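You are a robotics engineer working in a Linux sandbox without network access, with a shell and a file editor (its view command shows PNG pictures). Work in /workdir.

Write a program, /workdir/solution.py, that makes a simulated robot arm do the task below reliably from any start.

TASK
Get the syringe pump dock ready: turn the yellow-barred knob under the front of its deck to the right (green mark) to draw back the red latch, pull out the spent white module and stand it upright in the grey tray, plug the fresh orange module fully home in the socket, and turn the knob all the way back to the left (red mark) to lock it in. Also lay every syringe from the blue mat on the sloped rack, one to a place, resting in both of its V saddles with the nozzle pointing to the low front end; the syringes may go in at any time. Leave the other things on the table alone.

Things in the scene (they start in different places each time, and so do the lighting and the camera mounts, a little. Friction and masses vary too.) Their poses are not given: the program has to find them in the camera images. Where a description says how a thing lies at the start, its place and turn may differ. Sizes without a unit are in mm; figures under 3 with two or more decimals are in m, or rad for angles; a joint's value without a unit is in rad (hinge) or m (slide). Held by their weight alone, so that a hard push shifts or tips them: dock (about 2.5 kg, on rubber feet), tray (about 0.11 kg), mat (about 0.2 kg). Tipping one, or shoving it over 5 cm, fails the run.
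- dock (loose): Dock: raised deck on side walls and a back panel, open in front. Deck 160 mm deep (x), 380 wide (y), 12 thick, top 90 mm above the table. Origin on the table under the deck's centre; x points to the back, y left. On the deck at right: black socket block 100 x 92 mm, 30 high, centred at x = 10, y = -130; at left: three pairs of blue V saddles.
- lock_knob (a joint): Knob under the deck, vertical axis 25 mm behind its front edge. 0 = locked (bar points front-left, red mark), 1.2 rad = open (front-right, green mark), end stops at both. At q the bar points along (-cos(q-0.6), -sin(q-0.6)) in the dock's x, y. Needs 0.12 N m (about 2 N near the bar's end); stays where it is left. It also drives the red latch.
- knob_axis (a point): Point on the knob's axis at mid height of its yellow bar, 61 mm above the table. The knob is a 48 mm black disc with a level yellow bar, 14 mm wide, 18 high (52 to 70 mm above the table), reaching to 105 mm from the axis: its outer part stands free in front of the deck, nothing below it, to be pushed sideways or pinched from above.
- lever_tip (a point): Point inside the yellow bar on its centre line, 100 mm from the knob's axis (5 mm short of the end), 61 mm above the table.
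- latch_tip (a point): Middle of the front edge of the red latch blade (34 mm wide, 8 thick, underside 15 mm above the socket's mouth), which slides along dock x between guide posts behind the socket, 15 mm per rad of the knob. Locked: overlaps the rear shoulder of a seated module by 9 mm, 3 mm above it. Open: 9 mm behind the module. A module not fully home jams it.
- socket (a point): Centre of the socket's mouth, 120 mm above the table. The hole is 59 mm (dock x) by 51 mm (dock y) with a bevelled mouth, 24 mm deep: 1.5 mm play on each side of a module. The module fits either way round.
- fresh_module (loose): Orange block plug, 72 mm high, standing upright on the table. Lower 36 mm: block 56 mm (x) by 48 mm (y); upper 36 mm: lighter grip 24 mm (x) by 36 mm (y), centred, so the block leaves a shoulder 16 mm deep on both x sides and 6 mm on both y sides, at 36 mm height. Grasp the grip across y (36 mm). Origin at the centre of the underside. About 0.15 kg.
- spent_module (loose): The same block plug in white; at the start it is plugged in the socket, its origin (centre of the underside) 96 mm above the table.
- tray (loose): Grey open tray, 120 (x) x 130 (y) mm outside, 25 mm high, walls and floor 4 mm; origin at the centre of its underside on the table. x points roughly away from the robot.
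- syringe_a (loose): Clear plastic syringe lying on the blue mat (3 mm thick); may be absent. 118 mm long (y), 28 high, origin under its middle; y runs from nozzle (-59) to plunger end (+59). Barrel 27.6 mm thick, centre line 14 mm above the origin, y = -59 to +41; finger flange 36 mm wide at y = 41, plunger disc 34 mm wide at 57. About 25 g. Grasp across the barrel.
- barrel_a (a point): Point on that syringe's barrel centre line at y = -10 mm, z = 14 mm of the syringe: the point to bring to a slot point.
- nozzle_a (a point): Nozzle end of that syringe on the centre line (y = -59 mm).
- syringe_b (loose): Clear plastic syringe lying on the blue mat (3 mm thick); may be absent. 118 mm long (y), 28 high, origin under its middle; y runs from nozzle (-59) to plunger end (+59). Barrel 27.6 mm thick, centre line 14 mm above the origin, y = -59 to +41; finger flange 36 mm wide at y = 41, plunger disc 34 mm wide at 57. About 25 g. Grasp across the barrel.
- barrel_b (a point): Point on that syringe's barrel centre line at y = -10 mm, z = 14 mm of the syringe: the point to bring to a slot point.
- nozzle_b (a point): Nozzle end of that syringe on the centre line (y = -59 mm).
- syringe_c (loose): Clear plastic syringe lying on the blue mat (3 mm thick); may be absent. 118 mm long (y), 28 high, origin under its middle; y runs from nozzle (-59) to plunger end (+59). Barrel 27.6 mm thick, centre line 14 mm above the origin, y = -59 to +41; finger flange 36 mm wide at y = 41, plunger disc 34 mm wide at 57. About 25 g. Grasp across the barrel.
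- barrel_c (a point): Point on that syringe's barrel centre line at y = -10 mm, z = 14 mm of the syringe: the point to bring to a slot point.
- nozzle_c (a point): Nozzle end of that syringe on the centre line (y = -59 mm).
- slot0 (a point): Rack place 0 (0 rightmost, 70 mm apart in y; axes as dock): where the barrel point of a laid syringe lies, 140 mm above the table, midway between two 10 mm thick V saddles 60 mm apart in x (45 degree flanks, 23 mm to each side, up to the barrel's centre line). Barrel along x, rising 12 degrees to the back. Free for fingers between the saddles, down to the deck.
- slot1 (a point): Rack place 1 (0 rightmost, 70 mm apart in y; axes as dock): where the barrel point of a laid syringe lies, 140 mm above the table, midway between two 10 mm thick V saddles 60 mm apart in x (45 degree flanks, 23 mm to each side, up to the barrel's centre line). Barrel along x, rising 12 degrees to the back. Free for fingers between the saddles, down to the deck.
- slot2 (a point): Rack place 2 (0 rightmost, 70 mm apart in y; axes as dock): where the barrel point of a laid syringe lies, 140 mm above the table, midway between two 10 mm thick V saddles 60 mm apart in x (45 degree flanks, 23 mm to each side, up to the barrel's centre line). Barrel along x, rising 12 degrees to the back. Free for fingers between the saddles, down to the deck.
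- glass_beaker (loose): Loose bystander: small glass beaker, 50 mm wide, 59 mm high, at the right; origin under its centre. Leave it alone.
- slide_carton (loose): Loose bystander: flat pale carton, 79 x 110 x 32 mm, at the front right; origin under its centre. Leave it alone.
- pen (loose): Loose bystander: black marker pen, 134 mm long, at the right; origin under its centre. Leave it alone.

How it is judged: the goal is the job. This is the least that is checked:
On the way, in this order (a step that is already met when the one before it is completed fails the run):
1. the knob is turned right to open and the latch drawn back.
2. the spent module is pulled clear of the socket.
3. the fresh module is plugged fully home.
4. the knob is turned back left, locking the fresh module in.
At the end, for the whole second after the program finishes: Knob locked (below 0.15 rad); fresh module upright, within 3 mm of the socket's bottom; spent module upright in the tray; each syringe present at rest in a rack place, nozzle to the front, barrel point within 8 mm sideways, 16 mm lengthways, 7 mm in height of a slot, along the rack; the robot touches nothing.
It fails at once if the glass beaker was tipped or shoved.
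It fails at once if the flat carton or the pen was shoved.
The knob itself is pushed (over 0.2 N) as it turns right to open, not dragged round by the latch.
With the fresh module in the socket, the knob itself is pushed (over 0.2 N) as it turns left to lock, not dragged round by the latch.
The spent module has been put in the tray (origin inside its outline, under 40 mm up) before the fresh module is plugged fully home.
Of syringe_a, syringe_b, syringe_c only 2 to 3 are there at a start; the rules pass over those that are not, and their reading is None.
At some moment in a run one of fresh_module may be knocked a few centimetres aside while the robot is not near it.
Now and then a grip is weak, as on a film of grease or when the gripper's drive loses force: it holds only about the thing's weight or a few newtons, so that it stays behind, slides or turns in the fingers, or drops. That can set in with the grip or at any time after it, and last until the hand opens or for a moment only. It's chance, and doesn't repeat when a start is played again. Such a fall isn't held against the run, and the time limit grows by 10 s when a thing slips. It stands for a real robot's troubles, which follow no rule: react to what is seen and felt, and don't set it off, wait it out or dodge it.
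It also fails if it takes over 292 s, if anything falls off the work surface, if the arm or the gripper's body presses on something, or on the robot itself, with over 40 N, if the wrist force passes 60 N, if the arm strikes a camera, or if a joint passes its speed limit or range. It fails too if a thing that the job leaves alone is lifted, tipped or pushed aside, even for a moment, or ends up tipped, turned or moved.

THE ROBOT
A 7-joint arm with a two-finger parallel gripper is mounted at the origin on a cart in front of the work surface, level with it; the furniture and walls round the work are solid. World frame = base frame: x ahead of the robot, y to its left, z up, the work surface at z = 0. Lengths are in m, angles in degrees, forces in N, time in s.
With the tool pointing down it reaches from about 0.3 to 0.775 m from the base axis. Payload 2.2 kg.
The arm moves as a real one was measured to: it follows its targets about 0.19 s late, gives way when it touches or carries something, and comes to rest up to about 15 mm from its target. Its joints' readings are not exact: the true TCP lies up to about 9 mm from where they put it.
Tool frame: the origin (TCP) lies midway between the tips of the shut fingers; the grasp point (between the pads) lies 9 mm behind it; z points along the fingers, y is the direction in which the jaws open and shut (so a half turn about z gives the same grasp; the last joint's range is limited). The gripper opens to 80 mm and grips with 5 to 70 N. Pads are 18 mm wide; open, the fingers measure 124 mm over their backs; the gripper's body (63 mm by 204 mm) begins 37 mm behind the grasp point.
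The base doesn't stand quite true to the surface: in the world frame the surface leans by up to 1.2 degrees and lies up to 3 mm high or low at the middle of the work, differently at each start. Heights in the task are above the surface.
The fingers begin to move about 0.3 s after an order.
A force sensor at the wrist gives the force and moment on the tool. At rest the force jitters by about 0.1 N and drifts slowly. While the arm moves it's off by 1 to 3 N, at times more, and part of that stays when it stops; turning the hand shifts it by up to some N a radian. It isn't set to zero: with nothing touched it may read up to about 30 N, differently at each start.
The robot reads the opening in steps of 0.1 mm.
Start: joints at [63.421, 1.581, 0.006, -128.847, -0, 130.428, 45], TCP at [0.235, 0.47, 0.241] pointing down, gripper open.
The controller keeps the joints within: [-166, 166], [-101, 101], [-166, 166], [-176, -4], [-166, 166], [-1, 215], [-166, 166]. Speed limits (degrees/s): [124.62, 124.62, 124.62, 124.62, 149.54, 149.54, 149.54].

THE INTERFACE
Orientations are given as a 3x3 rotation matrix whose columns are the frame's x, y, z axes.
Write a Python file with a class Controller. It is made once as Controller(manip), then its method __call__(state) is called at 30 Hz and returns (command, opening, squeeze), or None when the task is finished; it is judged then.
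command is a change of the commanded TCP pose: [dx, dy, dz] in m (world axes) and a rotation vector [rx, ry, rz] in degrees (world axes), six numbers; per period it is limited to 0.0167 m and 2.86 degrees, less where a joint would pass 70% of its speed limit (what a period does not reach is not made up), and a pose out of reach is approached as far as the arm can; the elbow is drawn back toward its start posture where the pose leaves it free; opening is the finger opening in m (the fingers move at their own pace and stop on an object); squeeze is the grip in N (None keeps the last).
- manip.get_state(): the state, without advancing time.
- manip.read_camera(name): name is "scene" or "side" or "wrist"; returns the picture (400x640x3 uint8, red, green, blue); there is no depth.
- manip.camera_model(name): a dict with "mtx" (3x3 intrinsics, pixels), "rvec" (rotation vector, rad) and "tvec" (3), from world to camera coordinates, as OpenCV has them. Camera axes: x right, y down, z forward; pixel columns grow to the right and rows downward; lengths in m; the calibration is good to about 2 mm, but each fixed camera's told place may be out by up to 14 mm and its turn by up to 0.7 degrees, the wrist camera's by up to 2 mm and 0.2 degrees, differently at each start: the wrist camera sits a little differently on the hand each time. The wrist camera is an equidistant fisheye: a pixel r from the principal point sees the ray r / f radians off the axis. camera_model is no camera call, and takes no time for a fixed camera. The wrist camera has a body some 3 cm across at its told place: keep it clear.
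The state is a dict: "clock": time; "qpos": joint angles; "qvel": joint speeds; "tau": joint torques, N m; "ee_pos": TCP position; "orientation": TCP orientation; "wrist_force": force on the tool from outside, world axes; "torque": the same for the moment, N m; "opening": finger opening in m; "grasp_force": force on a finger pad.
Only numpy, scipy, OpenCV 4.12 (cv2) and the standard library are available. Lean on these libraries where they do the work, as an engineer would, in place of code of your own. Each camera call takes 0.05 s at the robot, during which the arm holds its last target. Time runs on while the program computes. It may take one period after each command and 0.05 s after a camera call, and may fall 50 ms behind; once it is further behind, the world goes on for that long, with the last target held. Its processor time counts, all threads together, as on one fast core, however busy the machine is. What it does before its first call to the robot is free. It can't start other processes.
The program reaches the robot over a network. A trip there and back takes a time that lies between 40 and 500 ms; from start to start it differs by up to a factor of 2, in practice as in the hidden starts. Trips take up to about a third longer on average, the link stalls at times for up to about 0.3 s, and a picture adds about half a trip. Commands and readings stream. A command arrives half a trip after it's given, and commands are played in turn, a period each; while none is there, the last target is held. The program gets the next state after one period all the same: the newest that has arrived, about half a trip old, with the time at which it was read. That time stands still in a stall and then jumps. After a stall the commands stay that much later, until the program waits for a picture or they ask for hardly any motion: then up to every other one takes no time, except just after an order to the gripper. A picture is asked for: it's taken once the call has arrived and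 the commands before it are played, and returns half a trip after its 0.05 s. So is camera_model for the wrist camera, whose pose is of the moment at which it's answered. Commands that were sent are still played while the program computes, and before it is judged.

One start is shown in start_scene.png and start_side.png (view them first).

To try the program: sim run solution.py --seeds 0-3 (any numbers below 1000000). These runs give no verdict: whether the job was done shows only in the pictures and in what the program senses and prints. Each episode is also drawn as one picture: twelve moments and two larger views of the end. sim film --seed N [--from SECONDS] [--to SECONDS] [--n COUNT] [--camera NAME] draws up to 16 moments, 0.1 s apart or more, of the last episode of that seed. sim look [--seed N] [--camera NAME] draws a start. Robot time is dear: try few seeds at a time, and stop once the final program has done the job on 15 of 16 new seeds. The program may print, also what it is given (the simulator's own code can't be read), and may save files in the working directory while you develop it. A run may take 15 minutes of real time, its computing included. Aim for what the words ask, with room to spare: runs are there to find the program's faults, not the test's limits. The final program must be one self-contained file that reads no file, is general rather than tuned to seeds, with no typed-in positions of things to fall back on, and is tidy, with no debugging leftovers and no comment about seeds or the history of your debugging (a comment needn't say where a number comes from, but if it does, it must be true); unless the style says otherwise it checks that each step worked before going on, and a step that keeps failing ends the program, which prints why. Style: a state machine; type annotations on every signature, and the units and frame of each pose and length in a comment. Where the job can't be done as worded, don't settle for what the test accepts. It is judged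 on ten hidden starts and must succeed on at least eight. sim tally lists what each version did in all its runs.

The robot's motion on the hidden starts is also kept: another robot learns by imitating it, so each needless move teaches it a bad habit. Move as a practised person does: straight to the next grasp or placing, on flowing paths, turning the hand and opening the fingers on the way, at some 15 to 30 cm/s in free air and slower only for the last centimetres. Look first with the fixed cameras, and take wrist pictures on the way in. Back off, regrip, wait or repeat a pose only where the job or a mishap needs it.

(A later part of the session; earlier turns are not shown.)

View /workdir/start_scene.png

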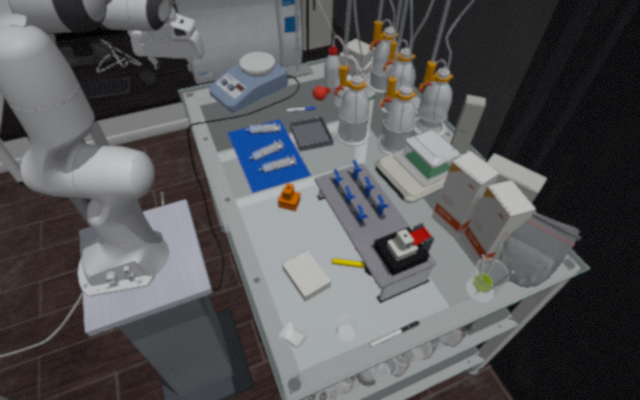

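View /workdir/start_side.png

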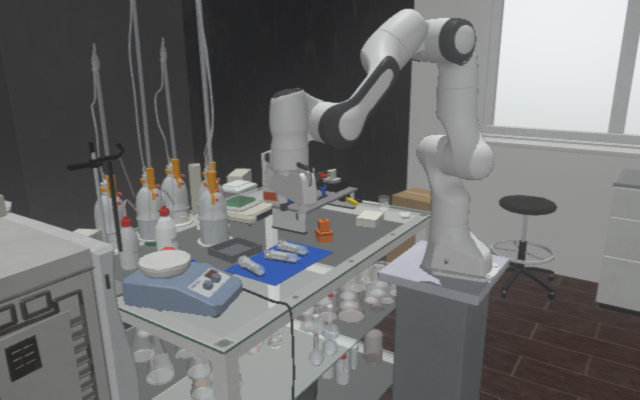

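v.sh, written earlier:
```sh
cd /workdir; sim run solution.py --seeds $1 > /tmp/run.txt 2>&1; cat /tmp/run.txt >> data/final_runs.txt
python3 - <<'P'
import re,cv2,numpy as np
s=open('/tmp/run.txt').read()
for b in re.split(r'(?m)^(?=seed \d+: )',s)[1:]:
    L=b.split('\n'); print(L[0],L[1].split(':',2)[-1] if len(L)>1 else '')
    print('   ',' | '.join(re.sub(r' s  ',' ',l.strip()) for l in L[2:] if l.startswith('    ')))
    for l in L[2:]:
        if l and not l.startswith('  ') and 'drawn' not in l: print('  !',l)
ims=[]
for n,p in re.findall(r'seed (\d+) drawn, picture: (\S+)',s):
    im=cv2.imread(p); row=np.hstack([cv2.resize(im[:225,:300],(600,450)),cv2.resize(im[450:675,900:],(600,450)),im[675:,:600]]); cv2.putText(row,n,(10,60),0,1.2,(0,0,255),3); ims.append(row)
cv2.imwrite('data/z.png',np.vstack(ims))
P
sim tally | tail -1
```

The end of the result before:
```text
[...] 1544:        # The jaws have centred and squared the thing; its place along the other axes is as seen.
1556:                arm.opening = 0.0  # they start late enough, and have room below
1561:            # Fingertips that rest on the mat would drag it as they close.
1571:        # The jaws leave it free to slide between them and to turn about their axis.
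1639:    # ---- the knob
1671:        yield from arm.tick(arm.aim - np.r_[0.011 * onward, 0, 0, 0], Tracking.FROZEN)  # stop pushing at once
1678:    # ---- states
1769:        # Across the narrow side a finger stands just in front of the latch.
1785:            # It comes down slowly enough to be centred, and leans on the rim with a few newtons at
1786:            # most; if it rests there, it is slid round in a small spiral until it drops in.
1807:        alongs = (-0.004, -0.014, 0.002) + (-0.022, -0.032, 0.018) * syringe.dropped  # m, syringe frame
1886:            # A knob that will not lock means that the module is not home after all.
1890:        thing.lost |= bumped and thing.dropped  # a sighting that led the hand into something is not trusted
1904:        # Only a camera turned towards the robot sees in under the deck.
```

```bash
cd /workdir && sh dev/v.sh 112-115
```

View /workdir/data/z.png

```text
seed 112: ran (67.02 s, 1.73 s of it while the program computed)  12.54, 'joint_speed': 0.47}
    0.0 SURVEY | 4.3 OPEN_KNOB | 7.3 PICK_SPENT | 11.1 STOW_SPENT | 18.7 PICK_FRESH | 23.4 PLUG_FRESH | 32.0 LOCK_KNOB | 37.0 PICK_SYRINGE | 41.6 LAY_SYRINGE | 45.9 PICK_SYRINGE | 50.8 LAY_SYRINGE | 55.5 PICK_SYRINGE | 60.0 LAY_SYRINGE | 64.0 INSPECT | 65.5 DONE
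seed 113: ran (71.79 s, 0.73 s of it while the program computed)  10.41, 'joint_speed': 0.52}
    0.1 SURVEY | 4.9 OPEN_KNOB | 7.8 PICK_SPENT | 11.7 STOW_SPENT | 19.0 PICK_FRESH | 24.9 PLUG_FRESH | 32.3 LOCK_KNOB | 37.5 PICK_SYRINGE | 42.5 LAY_SYRINGE | 47.4 PICK_SYRINGE | 53.1 LAY_SYRINGE | 58.4 PICK_SYRINGE | 63.0 LAY_SYRINGE | 68.6 INSPECT | 70.1 DONE
seed 114: ran (70.83 s, 1.22 s of it while the program computed)  11.45, 'joint_speed': 0.44}
    0.0 SURVEY | 4.4 OPEN_KNOB | 7.5 PICK_SPENT | 11.3 STOW_SPENT | 18.2 PICK_FRESH | 24.0 PLUG_FRESH | 31.7 LOCK_KNOB | 36.8 PICK_SYRINGE | 42.0 LAY_SYRINGE | 47.0 PICK_SYRINGE | 52.3 LAY_SYRINGE | 57.2 PICK_SYRINGE | 62.8 LAY_SYRINGE | 68.0 INSPECT | 69.3 DONE
seed 115: ran (60.71 s, 1.01 s of it while the program computed)  10.43, 'joint_speed': 0.48}
    0.0 SURVEY | 4.6 OPEN_KNOB | 7.5 PICK_SPENT | 11.3 STOW_SPENT | 18.3 PICK_FRESH | 24.1 PLUG_FRESH | 30.8 LOCK_KNOB | 35.9 PICK_SYRINGE | 41.7 LAY_SYRINGE | 46.5 PICK_SYRINGE | 52.3 LAY_SYRINGE | 57.6 INSPECT | 59.1 DONE
  ! 4 run
version 17, solution.py as it stands: 8 runs, on seeds 108-115; peak wrist force 12 N, highest fall 0 mm, largest shift of a thing to be left alone 0 mm
```

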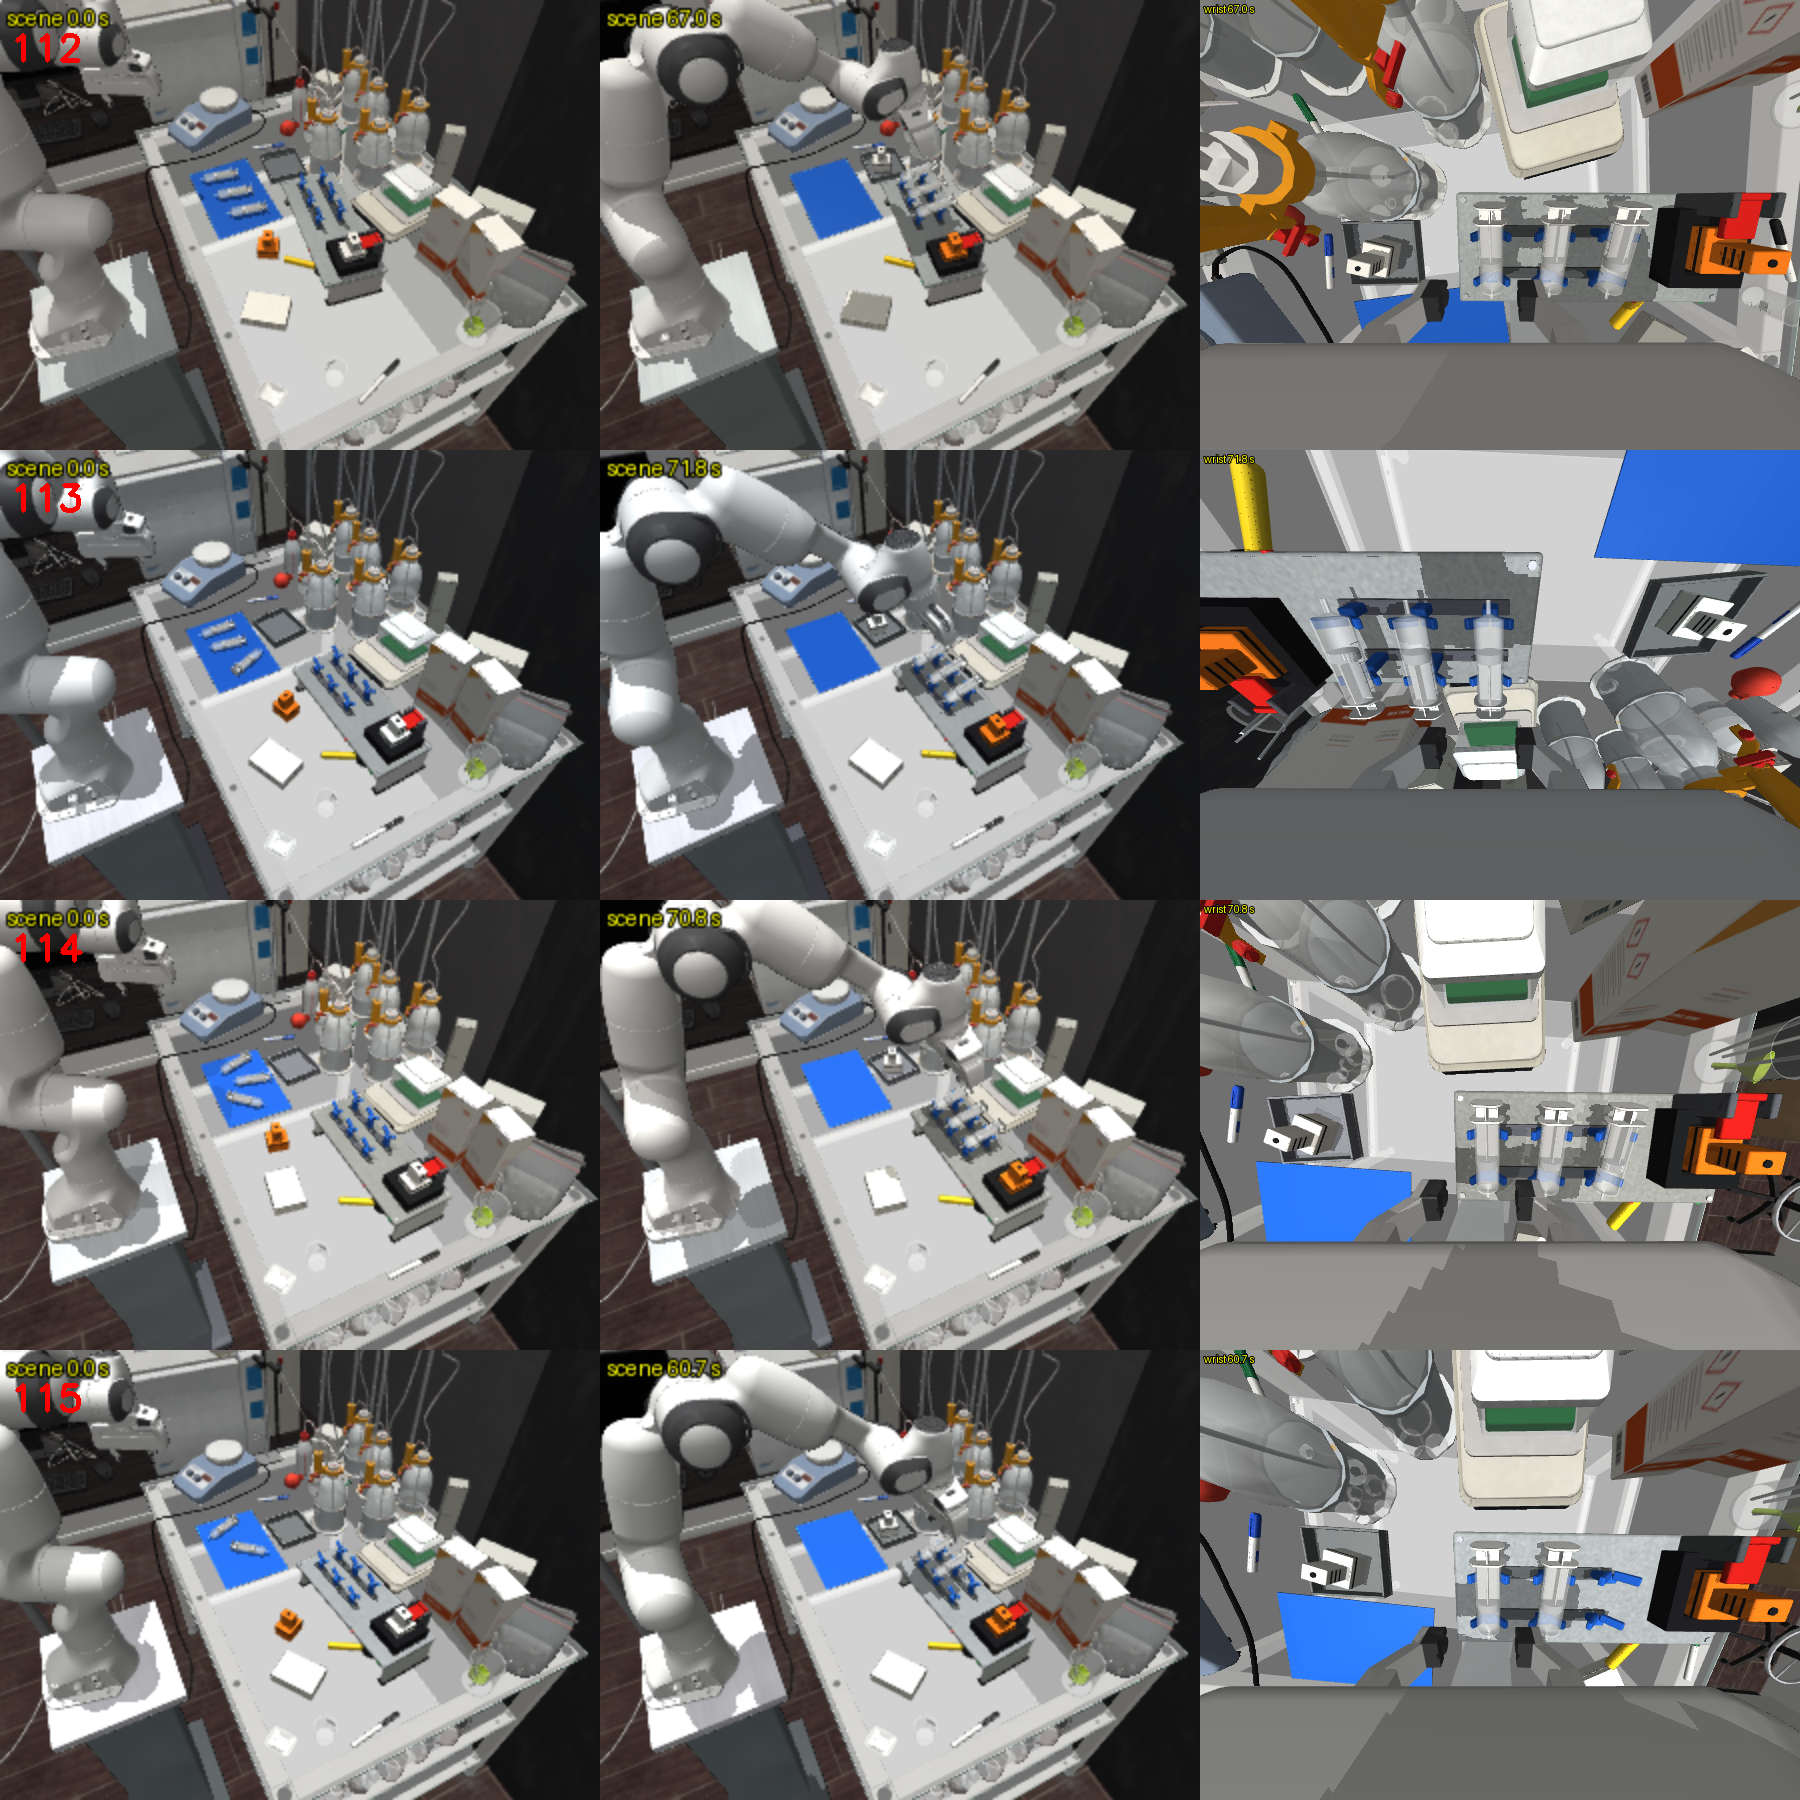

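```bash
cd /workdir && sh dev/v.sh 116-119
```

View /workdir/data/z.png

```text
seed 116: ran (68.54 s, 1.48 s of it while the program computed)  12.08, 'joint_speed': 0.5}
    0.0 SURVEY | 4.7 OPEN_KNOB | 8.2 PICK_SPENT | 11.9 STOW_SPENT | 18.9 PICK_FRESH | 23.8 PLUG_FRESH | 24.5 fresh module: it slipped out of the fingers | 24.5 RECOVER | 26.0 PICK_FRESH | 32.2 PLUG_FRESH | 39.1 LOCK_KNOB | 44.2 PICK_SYRINGE | 49.1 LAY_SYRINGE | 53.5 PICK_SYRINGE | 59.7 LAY_SYRINGE | 65.4 INSPECT | 66.9 DONE
seed 117: ran (77.43 s, 1.0 s of it while the program computed)  11.16, 'joint_speed': 0.45}
    0.0 SURVEY | 4.3 OPEN_KNOB | 7.3 PICK_SPENT | 11.0 STOW_SPENT | 17.8 PICK_FRESH | 23.3 PLUG_FRESH | 30.0 LOCK_KNOB | 35.2 PICK_SYRINGE | 41.5 LAY_SYRINGE | 47.6 PICK_SYRINGE | 55.2 LAY_SYRINGE | 61.4 PICK_SYRINGE | 67.9 LAY_SYRINGE | 74.6 INSPECT | 76.0 DONE
seed 118: ran (77.01 s, 1.62 s of it while the program computed)  10.46, 'joint_speed': 0.41}
    0.0 SURVEY | 4.7 OPEN_KNOB | 8.2 PICK_SPENT | 12.3 STOW_SPENT | 19.3 PICK_FRESH | 25.6 PLUG_FRESH | 33.3 LOCK_KNOB | 38.5 PICK_SYRINGE | 43.5 LAY_SYRINGE | 48.3 PICK_SYRINGE | 55.1 LAY_SYRINGE | 61.3 PICK_SYRINGE | 67.8 LAY_SYRINGE | 73.9 INSPECT | 75.5 DONE
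seed 119: ran (69.04 s, 0.85 s of it while the program computed)  12.16, 'joint_speed': 0.38}
    0.0 SURVEY | 4.8 OPEN_KNOB | 8.0 PICK_SPENT | 11.7 STOW_SPENT | 18.9 PICK_FRESH | 24.2 PLUG_FRESH | 31.8 LOCK_KNOB | 36.8 PICK_SYRINGE | 41.6 LAY_SYRINGE | 46.2 PICK_SYRINGE | 51.4 LAY_SYRINGE | 55.9 PICK_SYRINGE | 61.3 LAY_SYRINGE | 66.0 INSPECT | 67.6 DONE
  ! 4 run
version 17, solution.py as it stands: 12 runs, on seeds 108-119; peak wrist force 12 N, highest fall 0 mm, largest shift of a thing to be left alone 4 mm
```

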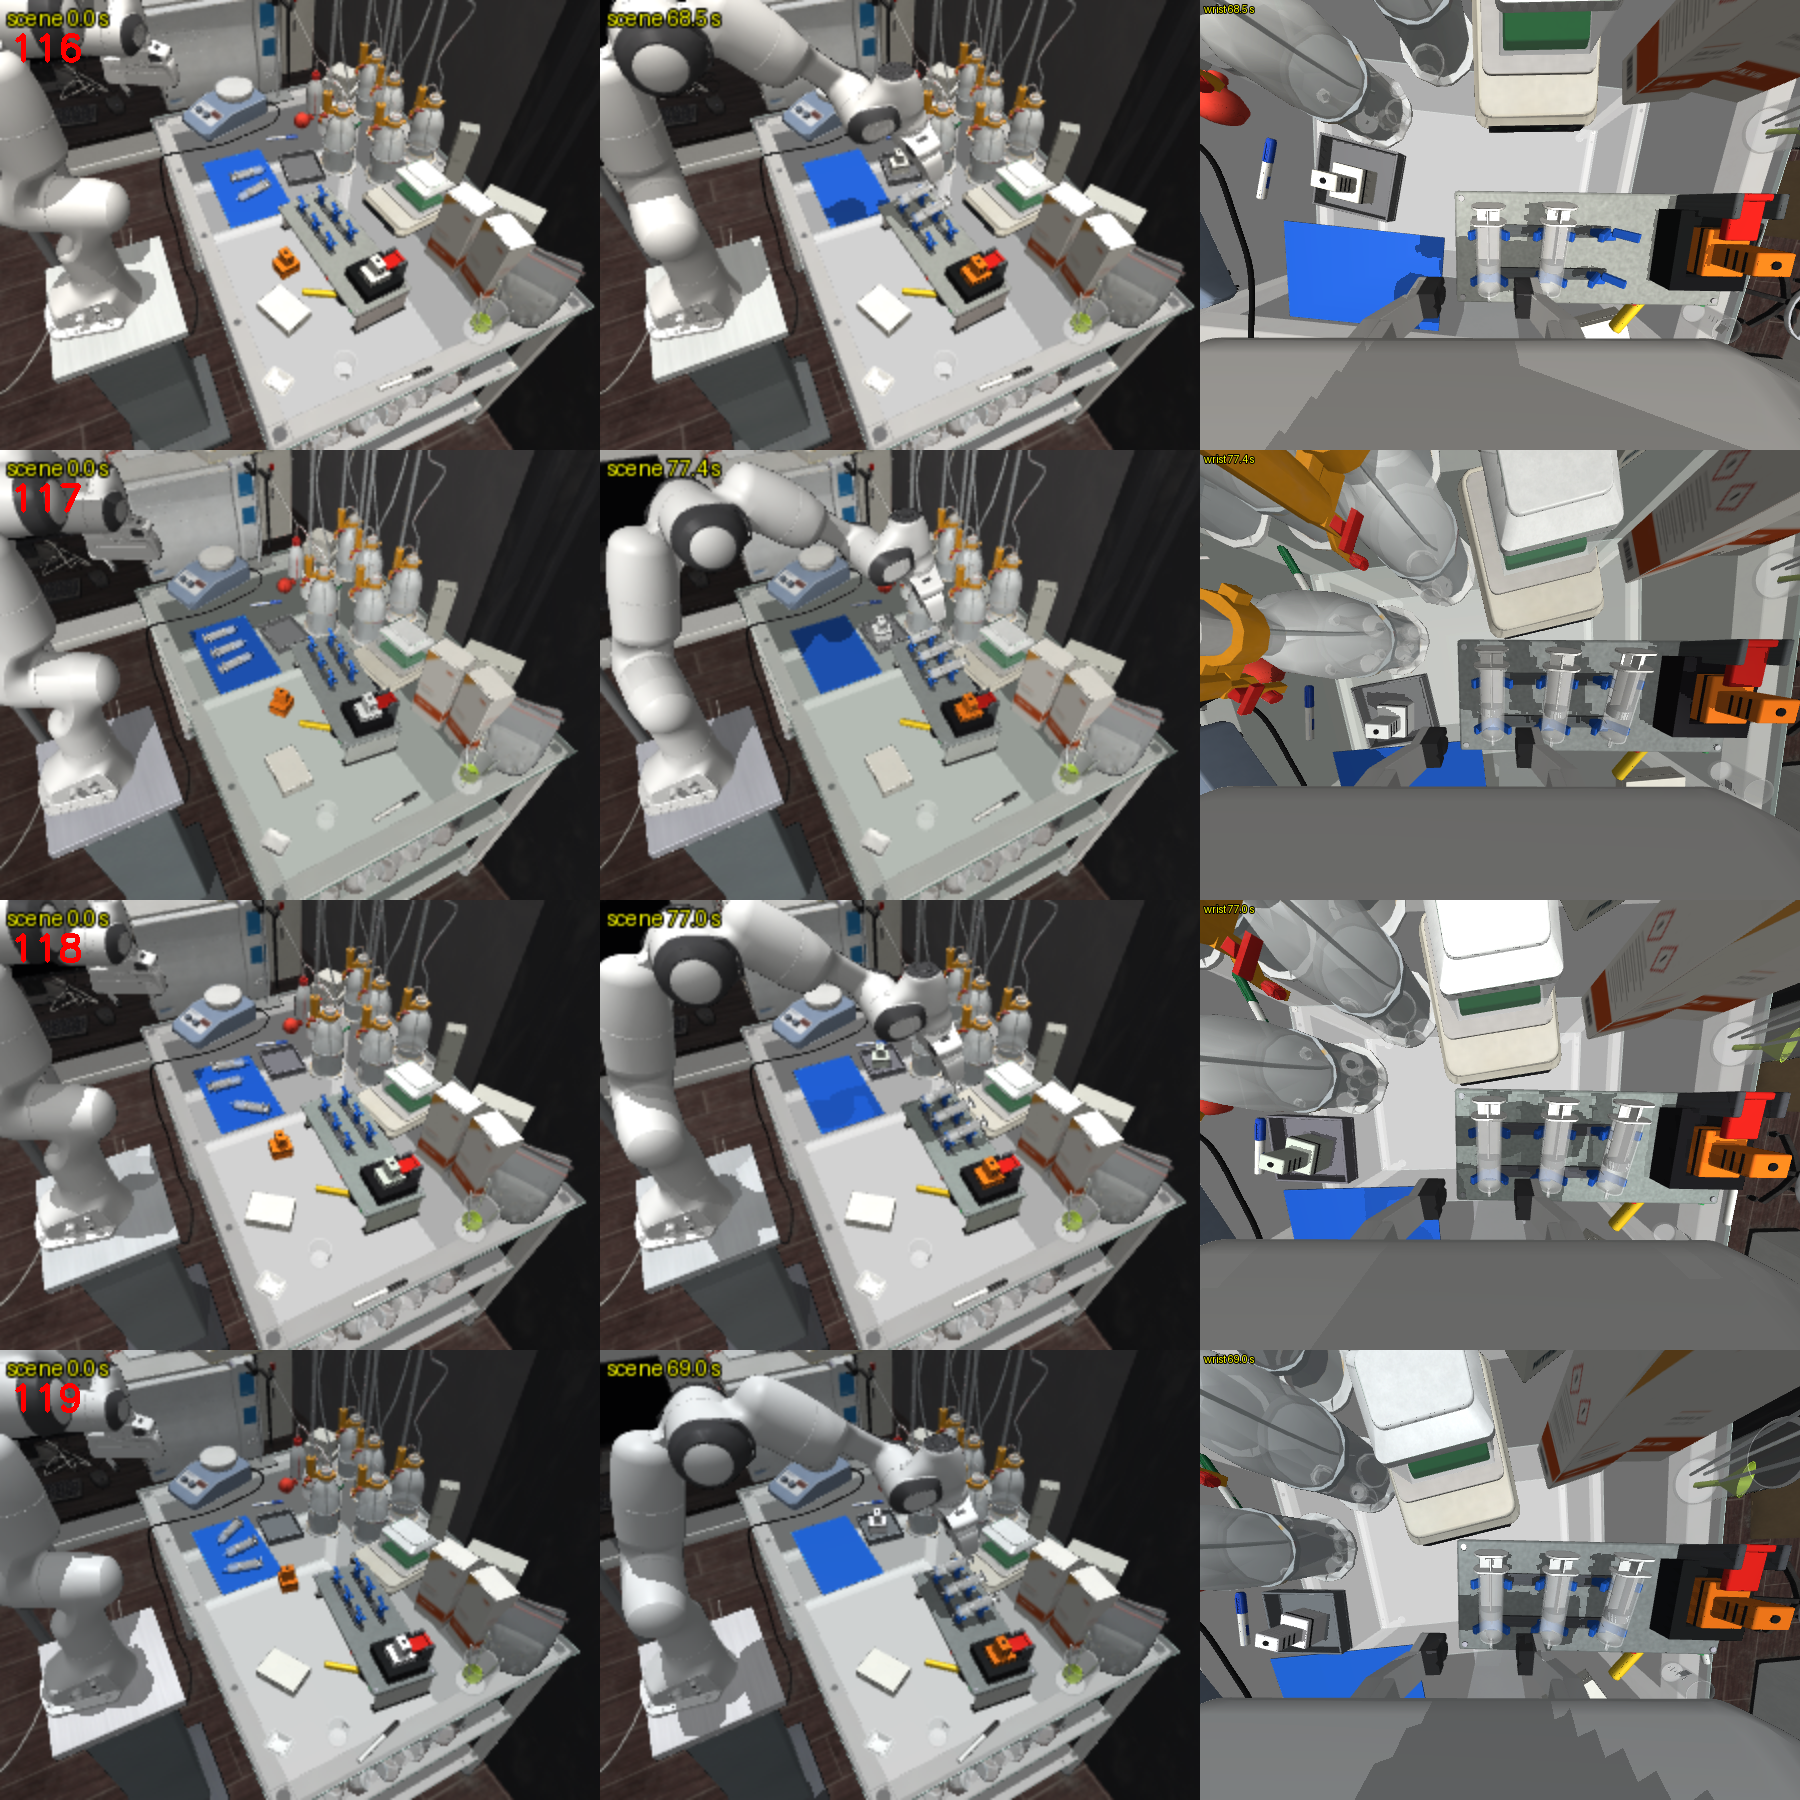

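```bash
cd /workdir && for s in 116 117 118 119; do sim film --seed $s --n 2 --camera scene | tail -1; done > /tmp/f.txt; cat /tmp/f.txt; python3 - <<'E'
import re,cv2,numpy as np
out=[]
for p in re.findall(r'(/\S+\.png)',open('/tmp/f.txt').read()):
    im=cv2.imread(p); h,w=im.shape[:2]; print(im.shape)
    a,b=(im[:,:w//2],im[:,w//2:]) if w>1.7*h else (im[:h//2],im[h//2:])
    d=np.clip(cv2.absdiff(a,b).astype(int)*5,0,255).astype(np.uint8); out.append(cv2.resize(d,(900,int(900*d.shape[0]/d.shape[1]))))
cv2.imwrite('data/z.png',np.vstack([np.hstack(out[:2]),np.hstack(out[2:])]))
E
```

View /workdir/data/z.png

```text
picture: /workdir/pics/part_13_116.png
picture: /workdir/pics/part_14_117.png
picture: /workdir/pics/part_15_118.png
picture: /workdir/pics/part_16_119.png
(450, 1200, 3)
(450, 1200, 3)
(450, 1200, 3)
(450, 1200, 3)
```

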